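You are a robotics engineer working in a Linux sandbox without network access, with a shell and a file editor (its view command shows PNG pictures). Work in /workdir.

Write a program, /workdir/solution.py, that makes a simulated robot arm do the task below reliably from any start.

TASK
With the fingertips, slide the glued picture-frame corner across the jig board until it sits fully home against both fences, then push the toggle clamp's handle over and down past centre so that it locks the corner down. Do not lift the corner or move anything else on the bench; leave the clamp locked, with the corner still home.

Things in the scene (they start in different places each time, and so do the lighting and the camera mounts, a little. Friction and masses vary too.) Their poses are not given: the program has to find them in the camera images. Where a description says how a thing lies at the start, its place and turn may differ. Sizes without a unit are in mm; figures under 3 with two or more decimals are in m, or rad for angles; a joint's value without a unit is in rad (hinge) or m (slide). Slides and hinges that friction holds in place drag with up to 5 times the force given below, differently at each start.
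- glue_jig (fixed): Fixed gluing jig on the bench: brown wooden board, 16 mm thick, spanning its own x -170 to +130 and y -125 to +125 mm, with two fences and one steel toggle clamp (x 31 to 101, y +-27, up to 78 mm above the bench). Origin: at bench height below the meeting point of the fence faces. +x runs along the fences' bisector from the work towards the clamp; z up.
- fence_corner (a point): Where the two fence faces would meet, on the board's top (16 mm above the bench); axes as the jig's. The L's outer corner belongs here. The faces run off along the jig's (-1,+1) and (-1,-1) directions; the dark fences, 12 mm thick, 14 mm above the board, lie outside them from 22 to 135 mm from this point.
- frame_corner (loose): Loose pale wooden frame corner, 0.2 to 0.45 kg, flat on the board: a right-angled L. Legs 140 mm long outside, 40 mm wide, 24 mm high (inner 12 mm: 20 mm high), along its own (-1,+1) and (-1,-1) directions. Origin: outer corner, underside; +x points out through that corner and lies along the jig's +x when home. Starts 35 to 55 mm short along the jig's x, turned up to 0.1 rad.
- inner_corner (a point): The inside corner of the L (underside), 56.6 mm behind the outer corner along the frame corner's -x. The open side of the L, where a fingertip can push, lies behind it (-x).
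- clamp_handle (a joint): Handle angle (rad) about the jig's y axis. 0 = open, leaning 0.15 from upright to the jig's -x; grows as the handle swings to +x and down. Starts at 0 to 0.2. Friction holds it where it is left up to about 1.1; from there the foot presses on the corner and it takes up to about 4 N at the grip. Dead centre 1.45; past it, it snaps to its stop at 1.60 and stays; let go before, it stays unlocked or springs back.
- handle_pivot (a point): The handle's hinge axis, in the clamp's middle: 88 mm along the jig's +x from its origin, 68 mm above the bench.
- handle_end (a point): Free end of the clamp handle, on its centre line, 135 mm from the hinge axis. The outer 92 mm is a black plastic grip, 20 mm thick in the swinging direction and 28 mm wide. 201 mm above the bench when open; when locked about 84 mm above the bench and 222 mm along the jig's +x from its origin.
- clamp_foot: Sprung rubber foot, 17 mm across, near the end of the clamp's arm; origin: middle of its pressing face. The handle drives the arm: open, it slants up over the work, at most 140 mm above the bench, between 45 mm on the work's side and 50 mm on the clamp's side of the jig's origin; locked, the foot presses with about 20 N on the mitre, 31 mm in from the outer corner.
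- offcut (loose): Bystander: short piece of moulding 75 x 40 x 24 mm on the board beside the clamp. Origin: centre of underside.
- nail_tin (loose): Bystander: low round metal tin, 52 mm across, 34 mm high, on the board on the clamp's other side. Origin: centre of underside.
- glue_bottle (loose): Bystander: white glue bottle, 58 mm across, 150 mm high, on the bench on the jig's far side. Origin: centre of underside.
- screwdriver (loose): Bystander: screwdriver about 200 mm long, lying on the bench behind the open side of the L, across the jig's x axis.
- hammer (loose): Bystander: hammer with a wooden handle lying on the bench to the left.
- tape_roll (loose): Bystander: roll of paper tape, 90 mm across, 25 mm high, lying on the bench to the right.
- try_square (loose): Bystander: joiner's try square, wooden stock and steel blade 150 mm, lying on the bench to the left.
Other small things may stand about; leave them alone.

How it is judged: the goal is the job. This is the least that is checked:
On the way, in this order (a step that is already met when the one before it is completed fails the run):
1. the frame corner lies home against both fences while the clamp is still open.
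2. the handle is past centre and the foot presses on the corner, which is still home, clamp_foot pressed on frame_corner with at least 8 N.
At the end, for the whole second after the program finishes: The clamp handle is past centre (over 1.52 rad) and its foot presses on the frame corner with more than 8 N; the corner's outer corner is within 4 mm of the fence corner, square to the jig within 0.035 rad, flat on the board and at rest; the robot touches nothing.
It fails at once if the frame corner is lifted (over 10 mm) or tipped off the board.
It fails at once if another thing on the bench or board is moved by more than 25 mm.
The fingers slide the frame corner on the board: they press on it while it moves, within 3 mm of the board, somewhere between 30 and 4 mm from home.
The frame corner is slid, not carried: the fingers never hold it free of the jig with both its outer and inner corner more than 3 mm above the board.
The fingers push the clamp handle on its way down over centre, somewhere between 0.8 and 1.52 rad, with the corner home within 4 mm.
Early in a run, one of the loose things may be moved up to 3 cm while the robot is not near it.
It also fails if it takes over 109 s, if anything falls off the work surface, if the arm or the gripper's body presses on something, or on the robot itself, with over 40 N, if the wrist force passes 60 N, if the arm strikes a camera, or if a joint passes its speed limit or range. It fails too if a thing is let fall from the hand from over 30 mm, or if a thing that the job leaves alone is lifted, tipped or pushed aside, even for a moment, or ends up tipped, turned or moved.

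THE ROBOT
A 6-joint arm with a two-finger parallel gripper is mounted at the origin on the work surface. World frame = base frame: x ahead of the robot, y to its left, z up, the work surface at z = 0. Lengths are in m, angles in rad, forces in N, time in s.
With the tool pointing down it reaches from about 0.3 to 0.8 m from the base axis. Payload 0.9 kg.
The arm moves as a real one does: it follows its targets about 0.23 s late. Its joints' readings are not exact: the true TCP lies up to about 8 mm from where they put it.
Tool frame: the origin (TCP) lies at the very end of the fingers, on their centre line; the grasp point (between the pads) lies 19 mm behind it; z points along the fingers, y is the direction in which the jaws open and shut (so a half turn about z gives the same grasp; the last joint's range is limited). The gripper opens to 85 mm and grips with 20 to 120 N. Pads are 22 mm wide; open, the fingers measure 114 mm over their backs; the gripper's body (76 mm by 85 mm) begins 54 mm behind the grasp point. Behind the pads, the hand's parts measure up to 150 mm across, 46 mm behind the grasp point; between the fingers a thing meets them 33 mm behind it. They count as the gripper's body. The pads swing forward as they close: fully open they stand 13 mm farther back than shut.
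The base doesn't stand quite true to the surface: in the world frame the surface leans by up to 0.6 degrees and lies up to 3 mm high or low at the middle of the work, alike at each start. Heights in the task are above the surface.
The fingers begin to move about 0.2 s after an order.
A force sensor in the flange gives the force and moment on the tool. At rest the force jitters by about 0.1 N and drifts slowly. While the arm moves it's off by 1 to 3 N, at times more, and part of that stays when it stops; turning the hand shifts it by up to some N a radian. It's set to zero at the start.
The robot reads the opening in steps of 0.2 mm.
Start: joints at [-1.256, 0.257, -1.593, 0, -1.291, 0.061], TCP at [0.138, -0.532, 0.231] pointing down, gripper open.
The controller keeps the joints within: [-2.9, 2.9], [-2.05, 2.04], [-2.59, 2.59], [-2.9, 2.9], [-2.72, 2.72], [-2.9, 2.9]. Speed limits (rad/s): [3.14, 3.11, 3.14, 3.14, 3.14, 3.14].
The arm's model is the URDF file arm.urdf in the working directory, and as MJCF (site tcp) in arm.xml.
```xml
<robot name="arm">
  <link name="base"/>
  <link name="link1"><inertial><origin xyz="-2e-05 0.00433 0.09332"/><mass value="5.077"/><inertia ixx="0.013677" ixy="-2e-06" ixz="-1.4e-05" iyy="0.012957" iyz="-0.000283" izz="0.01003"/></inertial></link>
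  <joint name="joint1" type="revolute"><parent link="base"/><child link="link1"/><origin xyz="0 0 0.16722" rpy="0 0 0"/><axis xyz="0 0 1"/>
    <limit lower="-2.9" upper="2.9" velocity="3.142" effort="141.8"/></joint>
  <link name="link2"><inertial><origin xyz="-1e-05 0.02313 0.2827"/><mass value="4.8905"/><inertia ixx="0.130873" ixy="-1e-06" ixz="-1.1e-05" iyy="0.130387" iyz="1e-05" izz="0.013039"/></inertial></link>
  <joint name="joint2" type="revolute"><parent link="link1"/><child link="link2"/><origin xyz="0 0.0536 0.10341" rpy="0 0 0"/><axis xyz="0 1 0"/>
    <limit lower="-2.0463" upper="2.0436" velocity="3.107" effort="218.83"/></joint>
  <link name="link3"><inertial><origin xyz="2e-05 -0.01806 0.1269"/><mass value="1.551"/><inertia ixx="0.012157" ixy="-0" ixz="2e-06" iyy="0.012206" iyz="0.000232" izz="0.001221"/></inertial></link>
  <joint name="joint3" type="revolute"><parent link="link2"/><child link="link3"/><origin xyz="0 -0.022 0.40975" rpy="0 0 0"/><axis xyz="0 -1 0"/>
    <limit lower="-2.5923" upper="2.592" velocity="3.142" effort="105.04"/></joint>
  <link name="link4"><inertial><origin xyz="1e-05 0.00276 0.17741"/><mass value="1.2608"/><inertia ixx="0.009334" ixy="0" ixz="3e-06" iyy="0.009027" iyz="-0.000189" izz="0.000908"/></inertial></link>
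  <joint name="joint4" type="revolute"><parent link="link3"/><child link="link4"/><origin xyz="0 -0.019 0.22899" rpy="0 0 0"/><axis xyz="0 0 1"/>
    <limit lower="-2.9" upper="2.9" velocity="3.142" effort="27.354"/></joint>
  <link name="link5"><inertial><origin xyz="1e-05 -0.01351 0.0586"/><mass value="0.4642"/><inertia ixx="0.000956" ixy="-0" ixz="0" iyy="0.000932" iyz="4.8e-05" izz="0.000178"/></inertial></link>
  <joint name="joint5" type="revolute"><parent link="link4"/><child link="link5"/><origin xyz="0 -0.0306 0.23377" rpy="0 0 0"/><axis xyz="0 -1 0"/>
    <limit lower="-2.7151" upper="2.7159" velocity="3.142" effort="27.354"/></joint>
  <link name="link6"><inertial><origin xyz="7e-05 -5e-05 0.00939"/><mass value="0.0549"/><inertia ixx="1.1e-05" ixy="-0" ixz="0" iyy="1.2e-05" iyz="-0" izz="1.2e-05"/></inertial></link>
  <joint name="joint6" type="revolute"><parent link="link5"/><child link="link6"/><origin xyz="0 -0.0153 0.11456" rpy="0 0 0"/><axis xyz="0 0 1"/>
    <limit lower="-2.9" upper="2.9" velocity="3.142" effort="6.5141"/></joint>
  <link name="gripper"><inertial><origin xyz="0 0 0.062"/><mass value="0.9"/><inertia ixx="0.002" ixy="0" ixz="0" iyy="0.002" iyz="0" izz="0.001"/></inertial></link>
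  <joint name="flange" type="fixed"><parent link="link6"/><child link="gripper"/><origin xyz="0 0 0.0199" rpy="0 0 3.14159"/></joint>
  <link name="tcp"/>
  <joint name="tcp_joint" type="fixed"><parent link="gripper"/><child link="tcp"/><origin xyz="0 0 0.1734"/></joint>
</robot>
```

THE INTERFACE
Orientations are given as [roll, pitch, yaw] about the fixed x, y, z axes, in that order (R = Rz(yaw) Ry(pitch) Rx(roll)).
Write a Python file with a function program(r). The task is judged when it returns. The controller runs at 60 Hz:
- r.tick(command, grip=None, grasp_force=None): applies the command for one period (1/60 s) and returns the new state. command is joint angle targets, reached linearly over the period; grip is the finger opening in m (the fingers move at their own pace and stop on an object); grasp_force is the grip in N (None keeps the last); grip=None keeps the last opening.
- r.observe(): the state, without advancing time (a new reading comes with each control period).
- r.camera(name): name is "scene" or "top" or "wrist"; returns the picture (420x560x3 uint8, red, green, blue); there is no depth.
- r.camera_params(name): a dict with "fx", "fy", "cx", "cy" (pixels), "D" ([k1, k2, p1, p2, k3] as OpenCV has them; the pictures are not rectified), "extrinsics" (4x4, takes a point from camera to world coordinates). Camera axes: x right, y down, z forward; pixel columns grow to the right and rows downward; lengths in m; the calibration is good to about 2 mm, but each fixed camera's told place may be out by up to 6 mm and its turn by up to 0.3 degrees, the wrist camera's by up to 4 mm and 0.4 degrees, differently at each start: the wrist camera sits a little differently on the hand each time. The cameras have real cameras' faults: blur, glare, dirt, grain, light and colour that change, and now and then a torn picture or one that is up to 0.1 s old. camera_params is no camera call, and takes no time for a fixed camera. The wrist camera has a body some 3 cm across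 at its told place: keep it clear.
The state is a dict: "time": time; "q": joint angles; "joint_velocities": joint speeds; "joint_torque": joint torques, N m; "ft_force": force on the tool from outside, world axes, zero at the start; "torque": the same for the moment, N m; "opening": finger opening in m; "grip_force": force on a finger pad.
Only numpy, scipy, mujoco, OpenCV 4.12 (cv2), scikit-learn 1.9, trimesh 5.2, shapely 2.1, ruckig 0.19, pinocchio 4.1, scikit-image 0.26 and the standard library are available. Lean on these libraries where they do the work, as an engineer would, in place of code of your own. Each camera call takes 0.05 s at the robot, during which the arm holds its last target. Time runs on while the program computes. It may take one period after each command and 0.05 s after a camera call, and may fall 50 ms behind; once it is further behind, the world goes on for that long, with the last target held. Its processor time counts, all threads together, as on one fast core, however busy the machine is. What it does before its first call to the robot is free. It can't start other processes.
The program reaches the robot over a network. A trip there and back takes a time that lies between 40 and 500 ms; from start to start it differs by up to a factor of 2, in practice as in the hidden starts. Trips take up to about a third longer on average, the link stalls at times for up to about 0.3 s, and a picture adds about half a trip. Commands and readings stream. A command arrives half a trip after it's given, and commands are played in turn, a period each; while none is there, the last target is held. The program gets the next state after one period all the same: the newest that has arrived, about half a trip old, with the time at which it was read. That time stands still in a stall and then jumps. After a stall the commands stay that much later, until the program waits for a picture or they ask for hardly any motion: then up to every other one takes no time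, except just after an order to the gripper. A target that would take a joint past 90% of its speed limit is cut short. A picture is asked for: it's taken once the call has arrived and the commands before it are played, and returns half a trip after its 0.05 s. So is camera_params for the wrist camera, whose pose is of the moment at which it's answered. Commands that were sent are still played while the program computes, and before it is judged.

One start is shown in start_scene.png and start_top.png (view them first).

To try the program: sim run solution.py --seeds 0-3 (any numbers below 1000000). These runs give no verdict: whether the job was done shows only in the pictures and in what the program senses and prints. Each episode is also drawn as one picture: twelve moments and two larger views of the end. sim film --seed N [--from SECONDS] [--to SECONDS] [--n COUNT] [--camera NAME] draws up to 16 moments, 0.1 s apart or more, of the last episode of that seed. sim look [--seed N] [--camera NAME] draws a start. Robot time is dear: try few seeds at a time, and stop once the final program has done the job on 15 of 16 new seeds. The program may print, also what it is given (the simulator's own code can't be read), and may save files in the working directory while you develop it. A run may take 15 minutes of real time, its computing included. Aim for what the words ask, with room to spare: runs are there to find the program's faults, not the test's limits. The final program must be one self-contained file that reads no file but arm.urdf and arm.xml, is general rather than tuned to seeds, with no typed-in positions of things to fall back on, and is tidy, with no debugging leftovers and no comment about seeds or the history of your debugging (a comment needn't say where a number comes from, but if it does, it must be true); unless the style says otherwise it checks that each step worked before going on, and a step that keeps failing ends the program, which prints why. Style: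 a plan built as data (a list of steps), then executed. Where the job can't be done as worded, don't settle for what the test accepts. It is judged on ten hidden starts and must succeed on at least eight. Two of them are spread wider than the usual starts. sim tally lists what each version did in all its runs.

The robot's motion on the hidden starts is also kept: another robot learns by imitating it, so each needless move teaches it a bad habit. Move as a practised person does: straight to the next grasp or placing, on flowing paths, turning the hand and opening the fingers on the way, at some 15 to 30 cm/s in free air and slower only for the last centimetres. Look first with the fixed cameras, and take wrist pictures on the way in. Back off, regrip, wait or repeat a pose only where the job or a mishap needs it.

View /workdir/start_scene.png

View /workdir/start_top.png

```bash
cd /workdir; ls -la; cat arm.xml; sim --help; sim run --help; sim look --help; sim film --help; nproc
```

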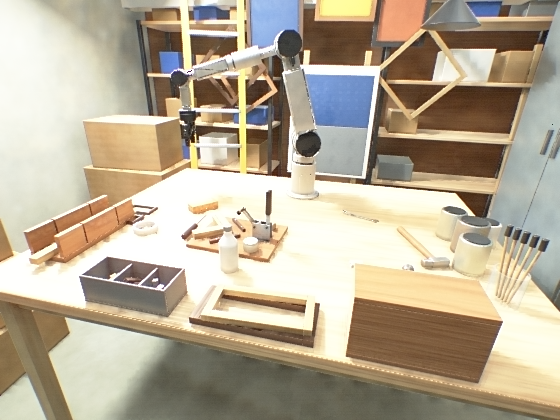

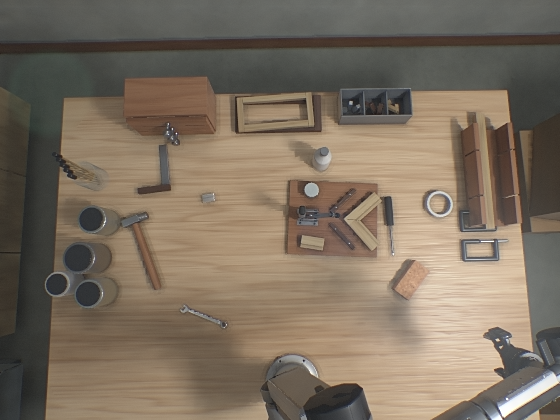

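```text
total 616
drwxr-xr-x  3 agent agent   4096 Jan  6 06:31 .
drwxr-xr-x 23 root  root    4096 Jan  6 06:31 ..
-rw-r--r--  1 agent agent   3042 Jan  1  1970 arm.urdf
-rw-r--r--  1 agent agent   2078 Jan  1  1970 arm.xml
drwxr-xr-x  2 agent agent   4096 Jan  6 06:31 pics
-rw-r--r--  1 agent agent 328089 Jan  1  1970 start_scene.png
-rw-r--r--  1 agent agent 277648 Jan  1  1970 start_top.png
<mujoco model="arm">
  <compiler angle="radian" eulerseq="XYZ"/>
  <worldbody>
    <body name="link1" pos="0 0 0.16722" euler="0 0 0">
      <joint name="joint1" axis="0 0 1" range="-2.9 2.9" armature="4.07"/>
      <inertial pos="-2e-05 0.00433 0.09332" mass="5.077" fullinertia="0.013677 0.012957 0.01003 -2e-06 -1.4e-05 -0.000283"/>
      <body name="link2" pos="0 0.0536 0.10341" euler="0 0 0">
        <joint name="joint2" axis="0 1 0" range="-2.0463 2.0436" armature="6.88"/>
        <inertial pos="-1e-05 0.02313 0.2827" mass="4.8905" fullinertia="0.130873 0.130387 0.013039 -1e-06 -1.1e-05 1e-05"/>
        <body name="link3" pos="0 -0.022 0.40975" euler="0 0 0">
          <joint name="joint3" axis="0 -1 0" range="-2.5923 2.592" armature="1.45"/>
          <inertial pos="2e-05 -0.01806 0.1269" mass="1.551" fullinertia="0.012157 0.012206 0.001221 -0 2e-06 0.000232"/>
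          <body name="link4" pos="0 -0.019 0.22899" euler="0 0 0">
            <joint name="joint4" axis="0 0 1" range="-2.9 2.9" armature="0.148"/>
            <inertial pos="1e-05 0.00276 0.17741" mass="1.2608" fullinertia="0.009334 0.009027 0.000908 0 3e-06 -0.000189"/>
            <body name="link5" pos="0 -0.0306 0.23377" euler="0 0 0">
              <joint name="joint5" axis="0 -1 0" range="-2.7151 2.7159" armature="0.147"/>
              <inertial pos="1e-05 -0.01351 0.0586" mass="0.4642" fullinertia="0.000956 0.000932 0.000178 -0 0 4.8e-05"/>
              <body name="link6" pos="0 -0.0153 0.11456" euler="0 0 0">
                <joint name="joint6" axis="0 0 1" range="-2.9 2.9" armature="0.0121"/>
                <inertial pos="7e-05 -5e-05 0.00939" mass="0.0549" fullinertia="1.1e-05 1.2e-05 1.2e-05 -0 0 -0"/>
                <body name="gripper" pos="0 0 0.0199" euler="0 0 3.14159">
                  <inertial pos="0 0 0.062" mass="0.9" diaginertia="0.002 0.002 0.001"/>
                  <site name="tcp" pos="0 0 0.1734"/>
                </body>
              </body>
            </body>
          </body>
        </body>
      </body>
    </body>
  </worldbody>
</mujoco>usage: sim [-h] {run,look,film,tally} ...

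positional arguments:
  {run,look,film,tally}

options:
  -h, --help            show this help message and exit
usage: sim run [-h] [--seeds SEEDS] [--film] program

positional arguments:
  program

options:
  -h, --help     show this help message and exit
  --seeds SEEDS
  --film
usage: sim look [-h] [--seed SEED] [--camera CAMERA]

options:
  -h, --help       show this help message and exit
  --seed SEED
  --camera CAMERA
usage: sim film [-h] [--seed SEED] [--from START] [--to STOP] [--n N]
                [--camera CAMERA]

options:
  -h, --help       show this help message and exit
  --seed SEED
  --from START
  --to STOP
  --n N
  --camera CAMERA
4
```

```bash
cd /workdir; for s in 1 2 3 4 5 6; do sim look --seed $s --camera top; done; sim look --seed 1 --camera wrist; ls pics; sim tally
```

```text
picture: /workdir/pics/look_1.png
picture: /workdir/pics/look_2.png
picture: /workdir/pics/look_3.png
picture: /workdir/pics/look_4.png
picture: /workdir/pics/look_5.png
picture: /workdir/pics/look_6.png
picture: /workdir/pics/look_7.png
look_1.png
look_2.png
look_3.png
look_4.png
look_5.png
look_6.png
look_7.png
no runs yet
```

```bash
cd /workdir; python -c "
import cv2,numpy as np
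ims=[cv2.imread(f'pics/look_{i}.png') for i in range(1,8)]
print([i.shape for i in ims])
cv2.imwrite('m.png',np.vstack([np.hstack(ims[:3]),np.hstack(ims[3:6])]))
"
```

View /workdir/m.png

View /workdir/pics/look_7.png

```text
[(420, 560, 3), (420, 560, 3), (420, 560, 3), (420, 560, 3), (420, 560, 3), (420, 560, 3), (420, 560, 3)]
```

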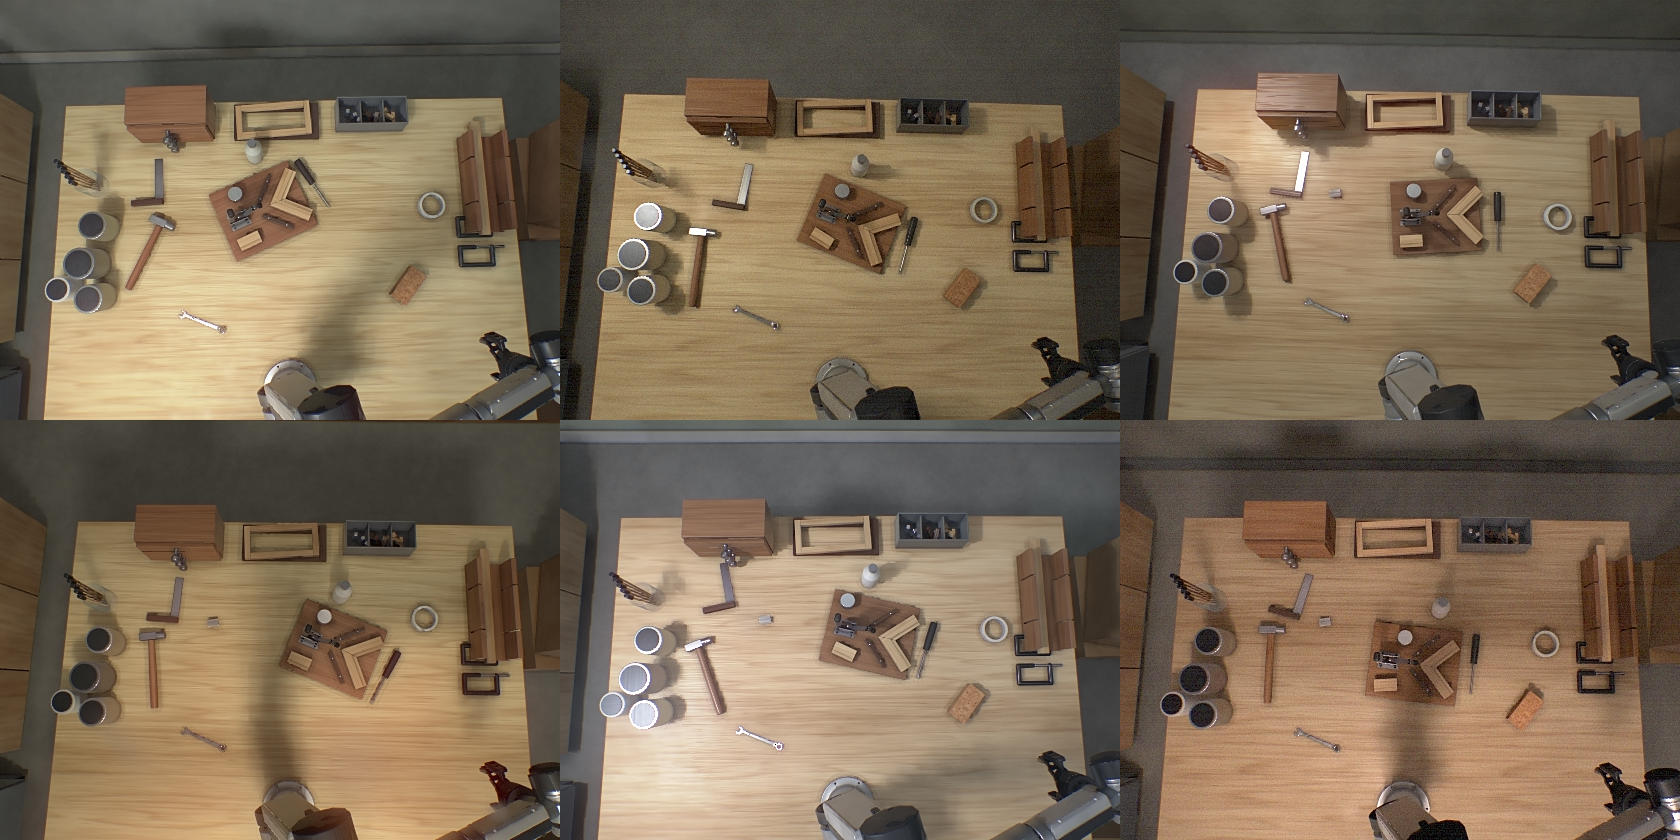

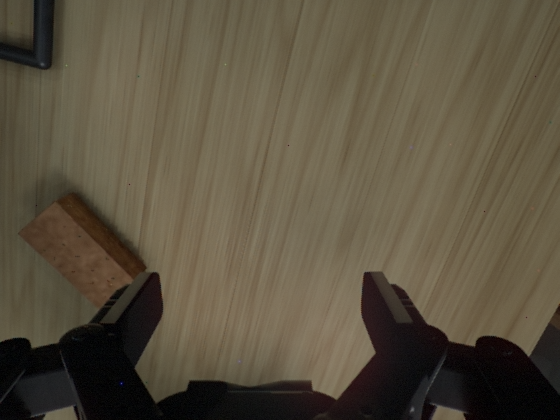

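```bash
cd /workdir; mkdir -p dev data; cat > dev/probe.py <<'E'
import numpy as np, pickle, time, os
def program(r):
    d={}
    s=r.observe(); print(s)
    for c in ('top','scene','wrist'):
        d[c]=(r.camera(c), r.camera_params(c)); print(c,d[c][1], r.observe()['time'])
    d['s']=r.observe()
    n=len(os.listdir('/workdir/data'))
    pickle.dump(d,open(f'/workdir/data/probe{n}.pkl','wb'))
E
sim run dev/probe.py --seeds 0-1; ls data pics
```

```text
seed 0: ran (3.88 s)
  peaks (forces smoothed over 0.04 s; joint_speed as a share of its limit): {'wrist_N': 0.02, 'joint_speed': 0.0}
  printed:
    {'time': 0.0, 'q': array([-1.25640485e+00,  2.57655209e-01, -1.59395437e+00,  7.29843844e-05,
           -1.29109718e+00,  6.05798414e-02]), 'joint_velocities': array([ 0.00089881, -0.00046207, -0.00150048, -0.00121745, -0.00281877,
            0.00018035]), 'joint_torque': array([-1.02666978e-01, -2.65208012e+01,  1.28165022e+01, -5.88109427e-01,
           -2.00791476e-02,  1.93754613e-03]), 'ft_force': array([0., 0., 0.]), 'torque': array([-2.97137958e-05, -4.18082600e-04,  2.52902513e-04]), 'grip_force': 0.0, 'opening': 0.085376}
    top {'fx': 377.475, 'fy': 377.06666666666666, 'cx': 287.94083333333333, 'cy': 210.02499999999998, 'D': array([-5.457e-02,  6.415e-02,  2.800e-04, -1.000e-05, -2.073e-02]), 'extrinsics': array([[-0.00733994, -0.98972878,  0.14276925,  0.39637916],
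           [-0.99996952,  0.00688459, -0.00368314, -0.00697804],
           [ 0.0026624 , -0.14279194, -0.98974915,  1.26475485],
           [ 0.        ,  0.        ,  0.        ,  1.        ]])} 0.5167
    scene {'fx': 305.08333333333337, 'fy': 305.08333333333337, 'cx': 279.7916666666667, 'cy': 209.79166666666666, 'D': array([0., 0., 0., 0., 0.]), 'extrinsics': array([[-0.2180352 ,  0.4209721 , -0.88047893,  1.46812628],
           [ 0.97592543,  0.09912918, -0.19427549,  0.2075476 ],
           [ 0.00549659, -0.90164067, -0.43245102,  0.58146379],
           [ 0.        ,  0.        ,  0.        ,  1.        ]])} 1.25
    wrist {'fx': 344.28625, 'fy': 343.76125, 'cx': 277.84625, 'cy': 206.6825, 'D': array([-0.05395,  0.05936, -0.00029,  0.0005 , -0.01968]), 'extrinsics': array([[-9.68232243e-01, -2.38813174e-01, -7.41255074e-02,
             1.52708282e-01],
           [-2.50052306e-01,  9.24225901e-01,  2.88583313e-01,
            -6.06175169e-01],
           [-4.08783043e-04,  2.97950922e-01, -9.54581102e-01,
             3.73387218e-01],
           [ 0.00000000e+00,  0.00000000e+00,  0.00000000e+00,
             1.00000000e+00]])} 2.3583
seed 1: ran (4.18 s)
  peaks (forces smoothed over 0.04 s; joint_speed as a share of its limit): {'wrist_N': 0.02, 'joint_speed': 0.0}
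  printed:
    {'time': 0.0, 'q': array([-1.25639542e+00,  2.57663857e-01, -1.59396753e+00,  6.35915951e-05,
           -1.29109451e+00,  6.06048009e-02]), 'joint_velocities': array([-0.00029935,  0.00038255, -0.00124493, -0.00056845,  0.00051533,
            0.00169215]), 'joint_torque': array([-1.01601078e-01, -2.65272466e+01,  1.28189349e+01, -5.87379468e-01,
           -1.46475578e-02,  4.54870992e-03]), 'ft_force': array([0., 0., 0.]), 'torque': array([0.00484582, 0.00323036, 0.00182596]), 'grip_force': 0.0, 'opening': 0.085376}
    top {'fx': 377.475, 'fy': 377.06666666666666, 'cx': 287.94083333333333, 'cy': 210.02499999999998, 'D': array([-5.457e-02,  6.415e-02,  2.800e-04, -1.000e-05, -2.073e-02]), 'extrinsics': array([[-1.99639970e-02, -9.88229615e-01,  1.51669598e-01,
             3.78744007e-01],
           [-9.99796245e-01,  2.01857096e-02, -7.78881754e-05,
             3.61185805e-03],
           [-2.98458706e-03, -1.51640250e-01, -9.88431245e-01,
             1.28569747e+00],
           [ 0.00000000e+00,  0.00000000e+00,  0.00000000e+00,
             1.00000000e+00]])} 0.5167
    scene {'fx': 305.08333333333337, 'fy': 305.08333333333337, 'cx': 279.7916666666667, 'cy': 209.79166666666666, 'D': array([0., 0., 0., 0., 0.]), 'extrinsics': array([[-0.18742837,  0.40130472, -0.89656295,  1.47115555],
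           [ 0.98225564,  0.08276782, -0.16829544,  0.18610215],
           [ 0.00666881, -0.91219735, -0.40969686,  0.54312483],
           [ 0.        ,  0.        ,  0.        ,  1.        ]])} 1.3583
    wrist {'fx': 344.28625, 'fy': 343.76125, 'cx': 277.84625, 'cy': 206.6825, 'D': array([-0.05395,  0.05936, -0.00029,  0.0005 , -0.01968]), 'extrinsics': array([[-9.68232277e-01, -2.38813076e-01, -7.41253904e-02,
             1.52707866e-01],
           [-2.50052177e-01,  9.24225935e-01,  2.88583314e-01,
            -6.06175242e-01],
           [-4.08860558e-04,  2.97950894e-01, -9.54581111e-01,
             3.73387830e-01],
           [ 0.00000000e+00,  0.00000000e+00,  0.00000000e+00,
             1.00000000e+00]])} 2.625
2 run
data:
probe0.pkl
probe1.pkl

pics:
look_1.png
look_2.png
look_3.png
look_4.png
look_5.png
look_6.png
look_7.png
```

```bash
cd /workdir; cat > dev/t1.py <<'E'
import pickle,numpy as np,cv2,mujoco,time
np.set_printoptions(precision=4,suppress=True)
d=pickle.load(open('data/probe0.pkl','rb'))
m=mujoco.MjModel.from_xml_path('arm.xml');D=mujoco.MjData(m);D.qpos[:]=d['s']['q'];mujoco.mj_kinematics(m,D)
T=np.eye(4);T[:3,:3]=D.site_xmat[0].reshape(3,3);T[:3,3]=D.site_xpos[0]
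print(T);print(np.linalg.inv(T)@d['wrist'][1]['extrinsics'])
out=[]
for k in (0,1):
    d=pickle.load(open(f'data/probe{k}.pkl','rb'))
    t=d['top'][0][140:280,200:420];s=d['scene'][0][160:300,130:350]
    out.append(np.hstack([cv2.resize(x,None,fx=4,fy=4,interpolation=cv2.INTER_CUBIC) for x in (t,s)]))
cv2.imwrite('m.png',np.vstack(out)[...,::-1])
E
python dev/t1.py
```

View /workdir/m.png

```text
[[ 0.2511 -0.968  -0.0003  0.138 ]
 [-0.968  -0.2511  0.0011 -0.5321]
 [-0.0011  0.     -1.      0.2307]
 [ 0.      0.      0.      1.    ]]
[[-0.001  -0.9549 -0.2969  0.0752]
 [ 1.     -0.0009 -0.0007  0.0044]
 [ 0.0004 -0.2969  0.9549 -0.1427]
 [ 0.      0.      0.      1.    ]]
```

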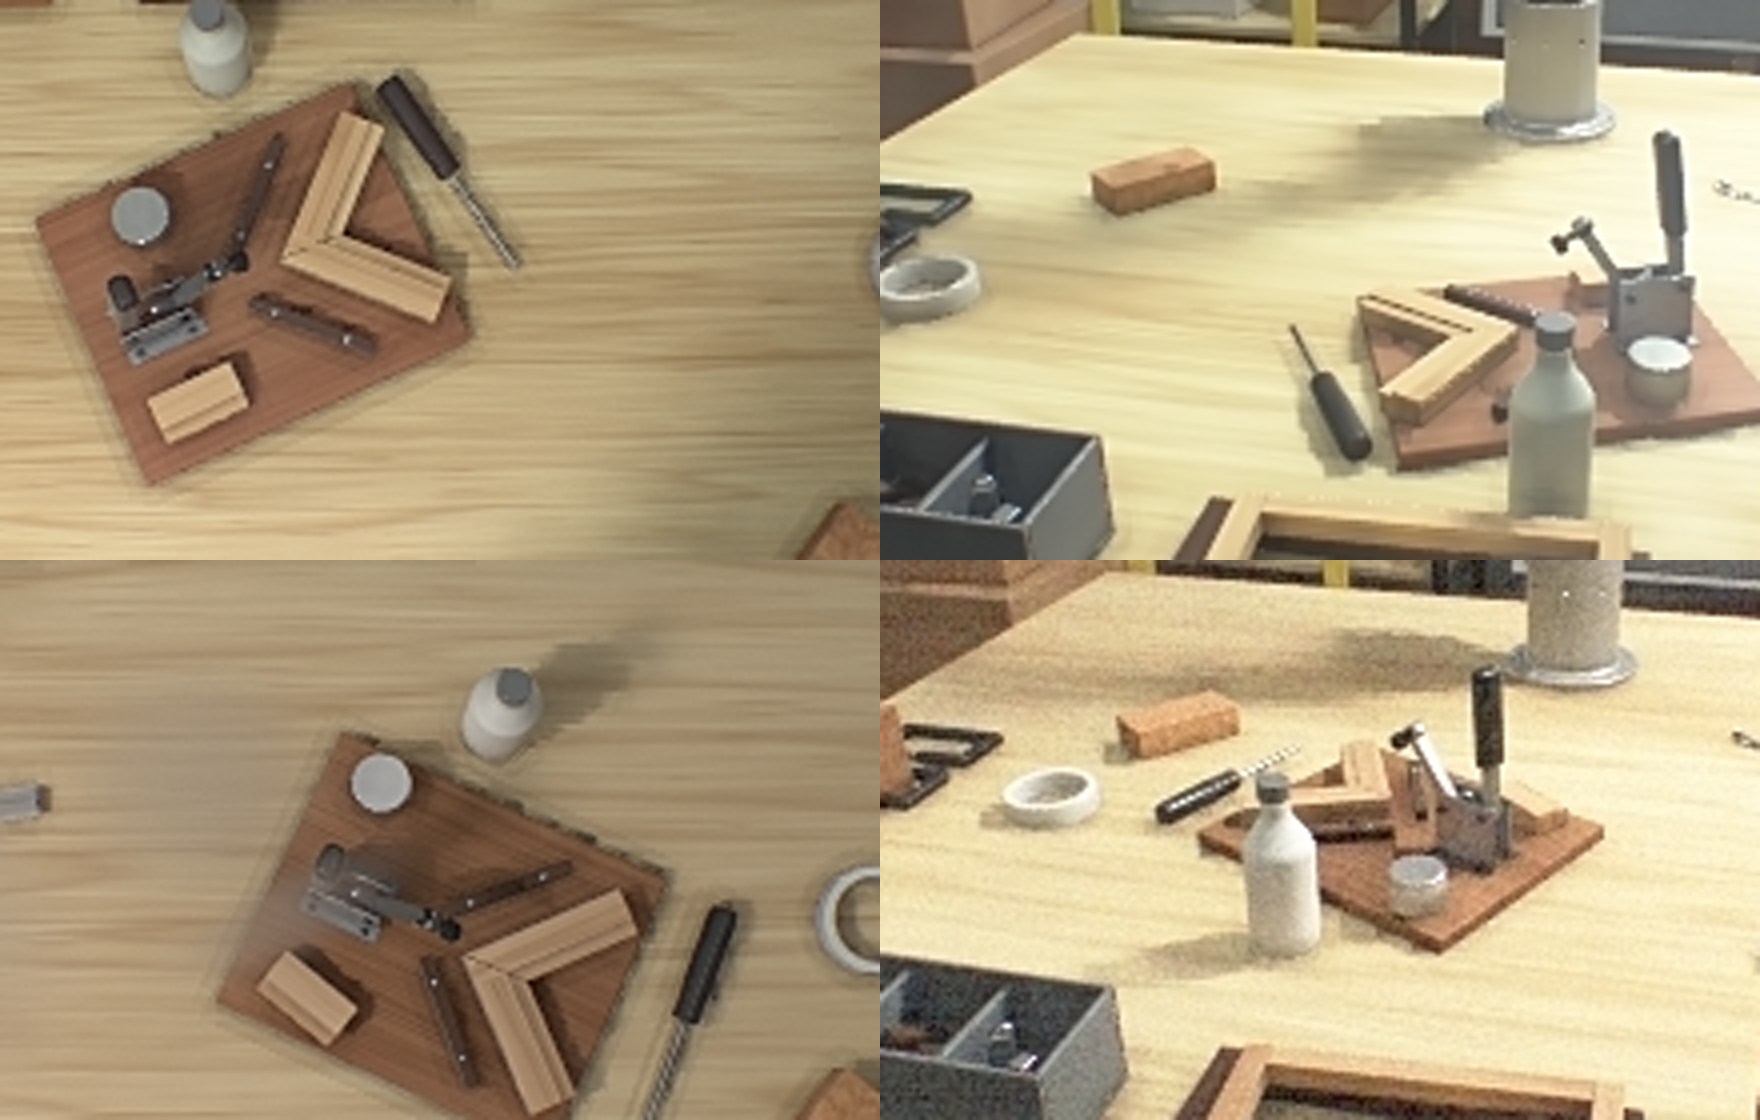

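```bash
cd /workdir; for s in $(seq 10 39); do p=$(sim look --seed $s --camera top | cut -d' ' -f2); mv $p data/top_$s.png; done
cat > dev/vis.py <<'E'
import numpy as np, cv2
from scipy.spatial.transform import Rotation
BOARD_TOP=0.016
S=np.sqrt(.5)
BOARD=np.array([[-.17,-.125],[.13,-.125],[.13,.125],[-.17,.125]])
def legs(a,b,side):
    return np.array([-S*(a+b), side*S*(a-b)])
FRAME=np.array([legs(*p) for p in [(0,0,1),(.14,0,1),(.14,.04,1),(.04,.04,1),(.14,.04,-1),(.14,0,-1)]])
FENCES=[np.array([legs(a,b,s) for a,b in [(.022,0),(.135,0),(.135,-.012),(.022,-.012)]]) for s in (1,-1)]
def planar(x,y,yaw,z=0.):
    T=np.eye(4);T[:3,:3]=Rotation.from_euler('z',yaw).as_matrix();T[:3,3]=x,y,z;return T
def apply(T,p): return np.asarray(p)@T[:3,:3].T+T[:3,3]
def project(par,T,pts):
    p=apply(np.linalg.inv(T),pts)
    x,y=p[...,0]/p[...,2],p[...,1]/p[...,2]
    k1,k2,p1,p2,k3=par['D'];r2=np.minimum(x*x+y*y,1.5)
    g=1+r2*(k1+r2*(k2+r2*k3))
    return np.stack([par['fx']*(x*g+2*p1*x*y+p2*(r2+2*x*x))+par['cx'],par['fy']*(y*g+p1*(r2+2*y*y)+2*p2*x*y)+par['cy']],-1)
def find_jig(img,par):
    res=.005; n=240; c=np.array([.55,0.])
    g=(np.arange(n)-(n-1)/2)*res
    X,Y=np.meshgrid(g+c[0],g+c[1])
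    uv=project(par,par['extrinsics'],np.dstack([X,Y,np.full_like(X,.025)])).astype(np.float32)
    L=np.log(cv2.GaussianBlur(img[...,1].astype(np.float32),(0,0),.7)+10)
    plan=cv2.remap(L,uv,None,cv2.INTER_LINEAR,borderMode=cv2.BORDER_REPLICATE)
    lo=np.array([-.195,-.15]);t=np.ones((61,71),np.float32)
    fill=lambda poly,v:cv2.fillPoly(t,[np.round((poly-lo)/res*16).astype(np.int32)],v,shift=4)
    fill(BOARD*.985,0.);fill(FRAME-[.045,0],.9)
    for f in FENCES: fill(f,-.3)
    fill(np.array([[-.02,-.015],[.1,-.025],[.1,.025],[-.02,.015]]),-.3)
    t=cv2.GaussianBlur(t,(0,0),1.)
    out=[]
    for yaw in np.radians(np.arange(0,360,4)):
        M=cv2.getRotationMatrix2D(((n-1)/2,)*2,np.degrees(yaw),1)
        sc=cv2.matchTemplate(cv2.warpAffine(plan,M,(n,n),borderMode=cv2.BORDER_REPLICATE),t,cv2.TM_CCOEFF_NORMED)
        _,b,_,at=cv2.minMaxLoc(sc)
        o=(np.array(at)-(n-1)/2)*res-lo
        out.append((b,*(c+planar(0,0,yaw)[:2,:2]@o),yaw))
    out=np.array(out);b=out[out[:,0].argmax()]
    other=out[np.abs((out[:,3]-b[3]+np.pi)%(2*np.pi)-np.pi)>.5,0].max()
    return b,other
E
cat > dev/t2.py <<'E'
import sys;sys.path.insert(0,'dev')
from vis import *
import pickle,time
cv2.setNumThreads(1)
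par=pickle.load(open('data/probe0.pkl','rb'))['top'][1]
tiles=[]
for s in range(10,40):
    im=cv2.imread(f'data/top_{s}.png')[...,::-1].copy()
    t=time.process_time();b,o=find_jig(im,par);print(s,b.round(3),round(o,2),round(time.process_time()-t,2))
    T=planar(*b[1:])
    v=cv2.resize(im,None,fx=2,fy=2)
    for p in (BOARD,*FENCES):
        cv2.polylines(v,[(project(par,par['extrinsics'],apply(T,np.c_[p,np.full(len(p),.016)]))*2+.5).astype(np.int32)],True,(0,255,0))
    c=(project(par,par['extrinsics'],T[:3,3])*2).astype(int)
    tiles.append(v[c[1]-140:c[1]+140,c[0]-140:c[0]+160])
cv2.imwrite('m.png',np.vstack([np.hstack(tiles[i:i+6]) for i in range(0,30,6)])[...,::-1])
E
python dev/t2.py
```

View /workdir/m.png

```text
10 [ 0.765  0.654 -0.126  1.257] 0.61 0.12
11 [ 0.7    0.462 -0.06   1.117] 0.58 0.11
12 [ 0.706  0.465 -0.028  1.257] 0.65 0.14
13 [0.655 0.554 0.069 1.326] 0.56 0.12
14 [ 0.707  0.492 -0.137  1.885] 0.59 0.12
15 [0.687 0.532 0.096 1.187] 0.57 0.14
16 [ 0.733  0.419 -0.024  1.466] 0.58 0.13
17 [ 0.775  0.57  -0.219  1.396] 0.61 0.13
18 [ 0.578  0.58  -0.012  4.259] 0.57 0.13
19 [0.819 0.592 0.045 1.187] 0.62 0.13
20 [0.795 0.461 0.044 1.606] 0.67 0.13
21 [0.715 0.463 0.097 1.187] 0.62 0.13
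22 [ 0.729  0.55  -0.008  1.885] 0.58 0.13
23 [ 0.735  0.526 -0.106  1.187] 0.63 0.13
24 [ 0.706  0.437 -0.004  1.536] 0.56 0.14
25 [ 0.625  0.55  -0.073  1.536] 0.61 0.13
26 [ 0.684  0.442 -0.19   1.676] 0.63 0.14
27 [ 0.741  0.514 -0.017  1.396] 0.64 0.13
28 [0.725 0.469 0.1   1.187] 0.58 0.14
29 [ 0.739  0.529 -0.136  1.396] 0.59 0.14
30 [ 0.739  0.523 -0.01   1.676] 0.6 0.14
31 [ 0.725  0.525 -0.116  1.466] 0.61 0.14
32 [ 0.54   0.962 -0.302  6.213] 0.53 0.14
33 [ 0.831  0.609 -0.125  1.326] 0.63 0.14
34 [0.734 0.514 0.133 1.745] 0.56 0.14
35 [ 0.637  0.537 -0.148  1.955] 0.61 0.14
36 [ 0.656  0.419 -0.098  1.536] 0.61 0.14
37 [0.711 0.512 0.026 1.745] 0.59 0.14
38 [ 0.733  0.512 -0.097  1.676] 0.6 0.14
39 [ 0.668  0.561 -0.01   1.396] 0.66 0.14
```

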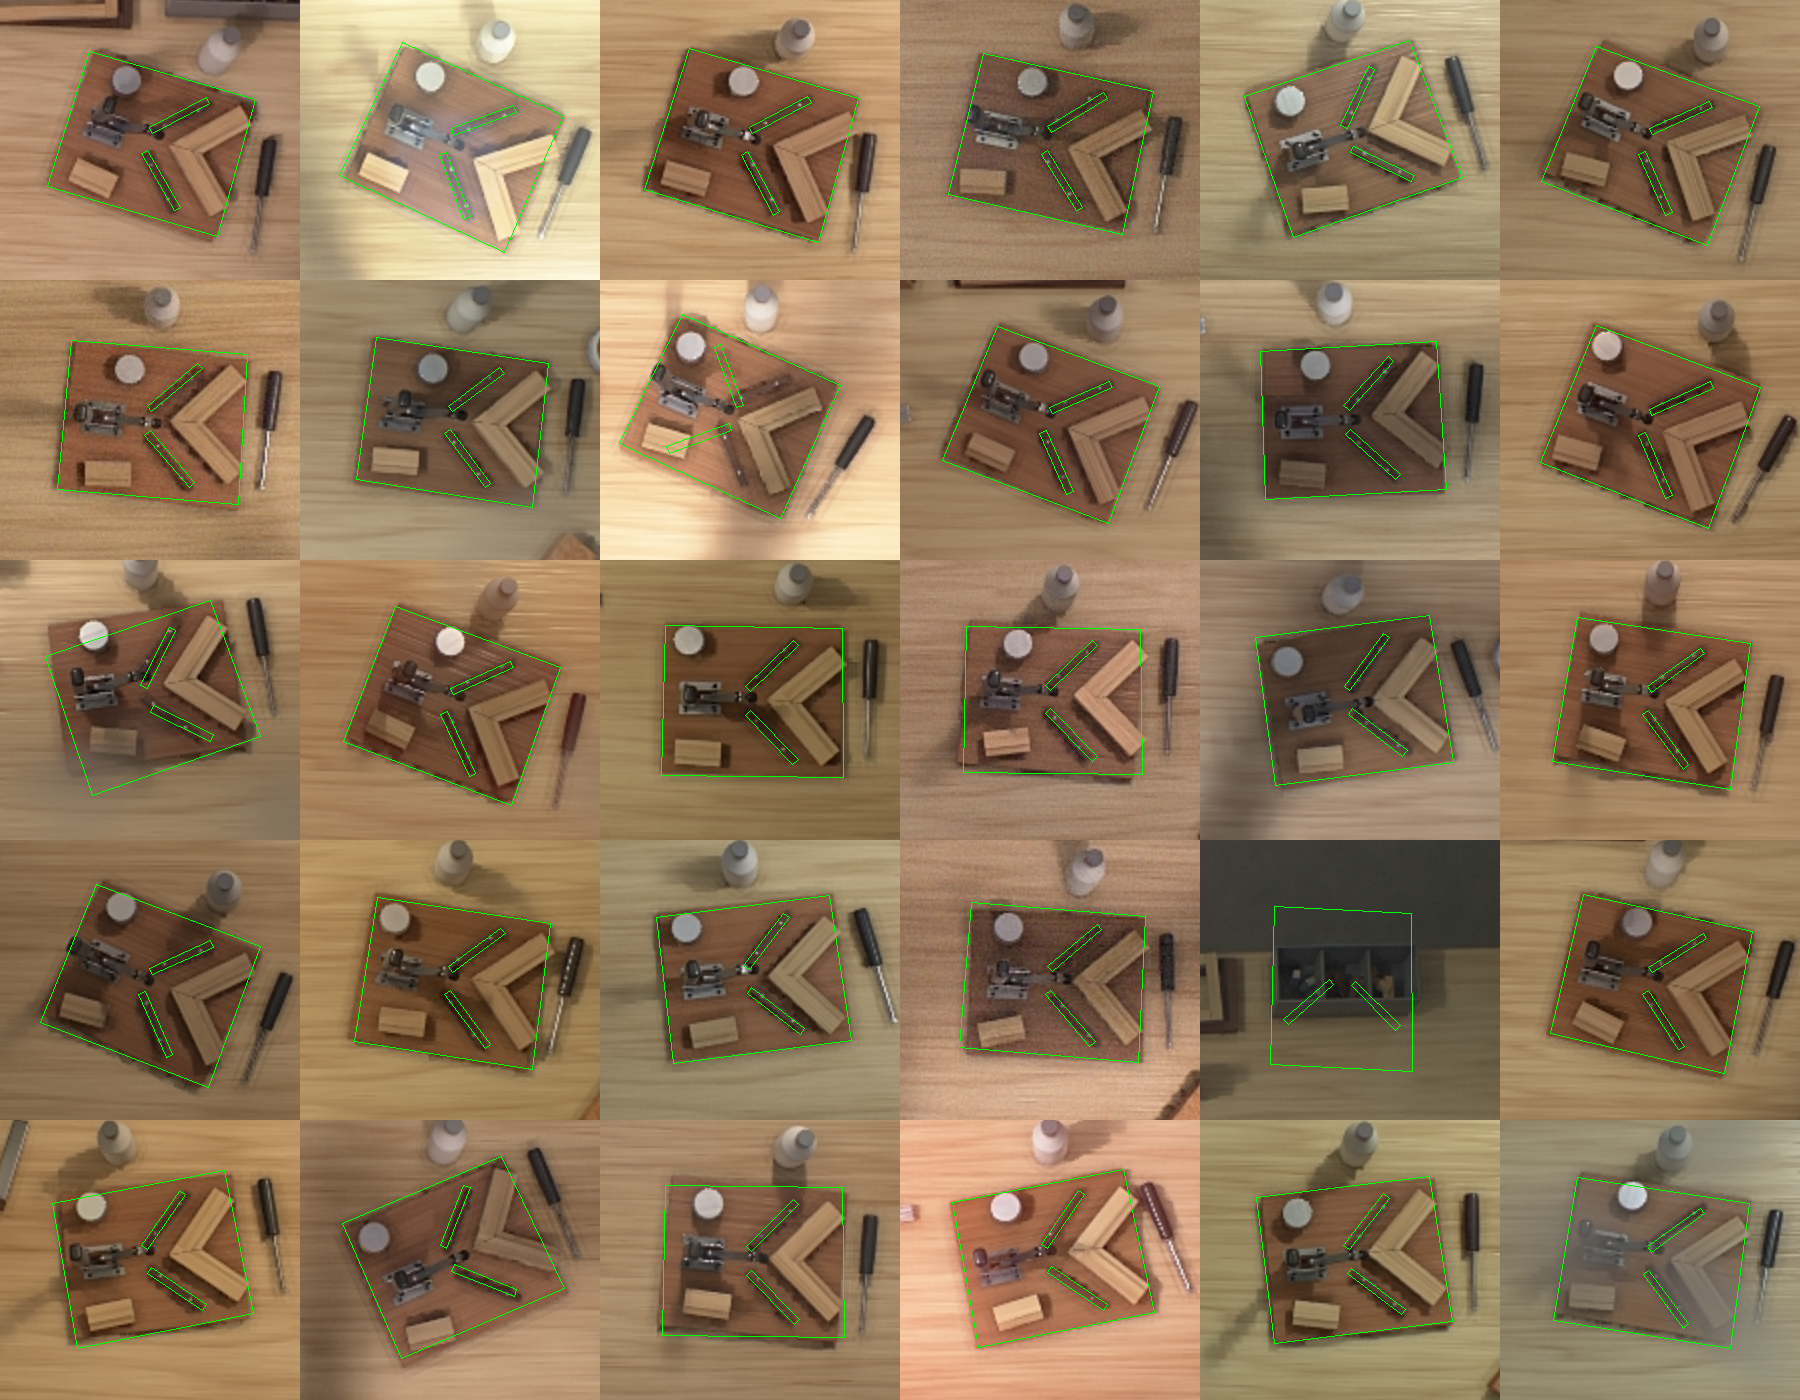

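```bash
cd /workdir; cat >> dev/vis.py <<'E'

def paleness(img):
    f=np.log(cv2.GaussianBlur(img.astype(np.float32),(0,0),.8)+10)
    return f[...,1]+1.0*(f[...,1]-f[...,0])
def edge_field(a,soft):
    g=np.dstack([cv2.Sobel(a,cv2.CV_32F,1,0,scale=1/8),cv2.Sobel(a,cv2.CV_32F,0,1,scale=1/8)])
    return g/np.sqrt((g*g).sum(2,keepdims=True)+soft**2)
def find_jig(img,par):
    res=.005; n=220; c=np.array([.55,0.])
    g=(np.arange(n)-(n-1)/2)*res
    X,Y=np.meshgrid(g+c[0],g+c[1])
    uv=project(par,par['extrinsics'],np.dstack([X,Y,np.full_like(X,.025)])).astype(np.float32)
    plan=cv2.remap(paleness(img),uv,None,cv2.INTER_LINEAR,borderMode=cv2.BORDER_REPLICATE)
    lo=np.array([-.19,-.145]);t=np.ones((59*4,69*4),np.float32)
    fill=lambda poly,v:cv2.fillPoly(t,[np.round(((poly-lo)/res*4+1.5)*16).astype(np.int32)],v,shift=4)
    fill(BOARD,0.);fill(FRAME-[.045,0],.7)
    for f in FENCES: fill(f,-.7)
    t=cv2.GaussianBlur(cv2.resize(t,(69,59),interpolation=cv2.INTER_AREA),(0,0),1.)
    t=edge_field(t,10.);t/=np.linalg.norm(t,axis=2).sum()
    out=[]
    for yaw in np.radians(np.arange(0,360,4)):
        M=cv2.getRotationMatrix2D(((n-1)/2,)*2,np.degrees(yaw),1)
        sc=cv2.matchTemplate(edge_field(cv2.warpAffine(plan,M,(n,n),borderMode=cv2.BORDER_REPLICATE),.02),t,cv2.TM_CCORR)
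        _,b,_,at=cv2.minMaxLoc(sc)
        o=(np.array(at)-(n-1)/2)*res-lo
        out.append((b,*(c+planar(0,0,yaw)[:2,:2]@o),yaw))
    out=np.array(out);b=out[out[:,0].argmax()]
    other=out[np.abs((out[:,3]-b[3]+np.pi)%(2*np.pi)-np.pi)>.5,0].max()
    return b,other
E
python dev/t2.py
```

View /workdir/m.png

```text
10 [ 0.782  0.654 -0.126  1.257] 0.51 0.57
11 [ 0.633  0.456 -0.062  1.117] 0.53 0.57
12 [ 0.658  0.466 -0.023  1.257] 0.54 0.48
13 [0.643 0.554 0.069 1.326] 0.52 0.49
14 [ 0.665  0.49  -0.132  1.885] 0.41 0.55
15 [0.716 0.539 0.097 1.117] 0.49 0.63
16 [ 0.717  0.42  -0.019  1.466] 0.56 0.4
17 [ 0.773  0.575 -0.22   1.396] 0.52 0.5
18 [0.746 0.6   0.028 1.117] 0.57 0.56
19 [0.779 0.598 0.046 1.117] 0.56 0.45
20 [0.785 0.466 0.045 1.606] 0.59 0.44
21 [0.707 0.46  0.104 1.187] 0.49 0.58
22 [6.750e-01 5.680e-01 1.000e-03 1.745e+00] 0.46 0.44
23 [ 0.739  0.534 -0.106  1.117] 0.5 0.4
24 [ 7.680e-01  4.420e-01 -1.000e-03  1.466e+00] 0.57 0.42
25 [ 0.584  0.551 -0.063  1.466] 0.42 0.64
26 [ 0.759  0.437 -0.19   1.676] 0.52 0.4
27 [ 0.768  0.518 -0.015  1.326] 0.5 0.41
28 [0.637 0.472 0.094 1.187] 0.5 0.47
29 [ 0.708  0.529 -0.131  1.396] 0.48 0.44
30 [ 0.726  0.523 -0.008  1.606] 0.52 0.39
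31 [ 0.791  0.525 -0.116  1.466] 0.54 0.38
32 [0.702 0.573 0.059 1.396] 0.56 0.44
33 [ 0.772  0.609 -0.125  1.326] 0.51 0.46
34 [0.712 0.518 0.135 1.676] 0.46 0.41
35 [ 0.626  0.527 -0.153  2.025] 0.44 0.39
36 [ 0.679  0.422 -0.095  1.466] 0.46 0.43
37 [0.763 0.512 0.026 1.745] 0.46 0.53
38 [ 0.663  0.507 -0.097  1.676] 0.46 0.46
39 [ 0.683  0.566 -0.01   1.396] 0.49 0.5
```

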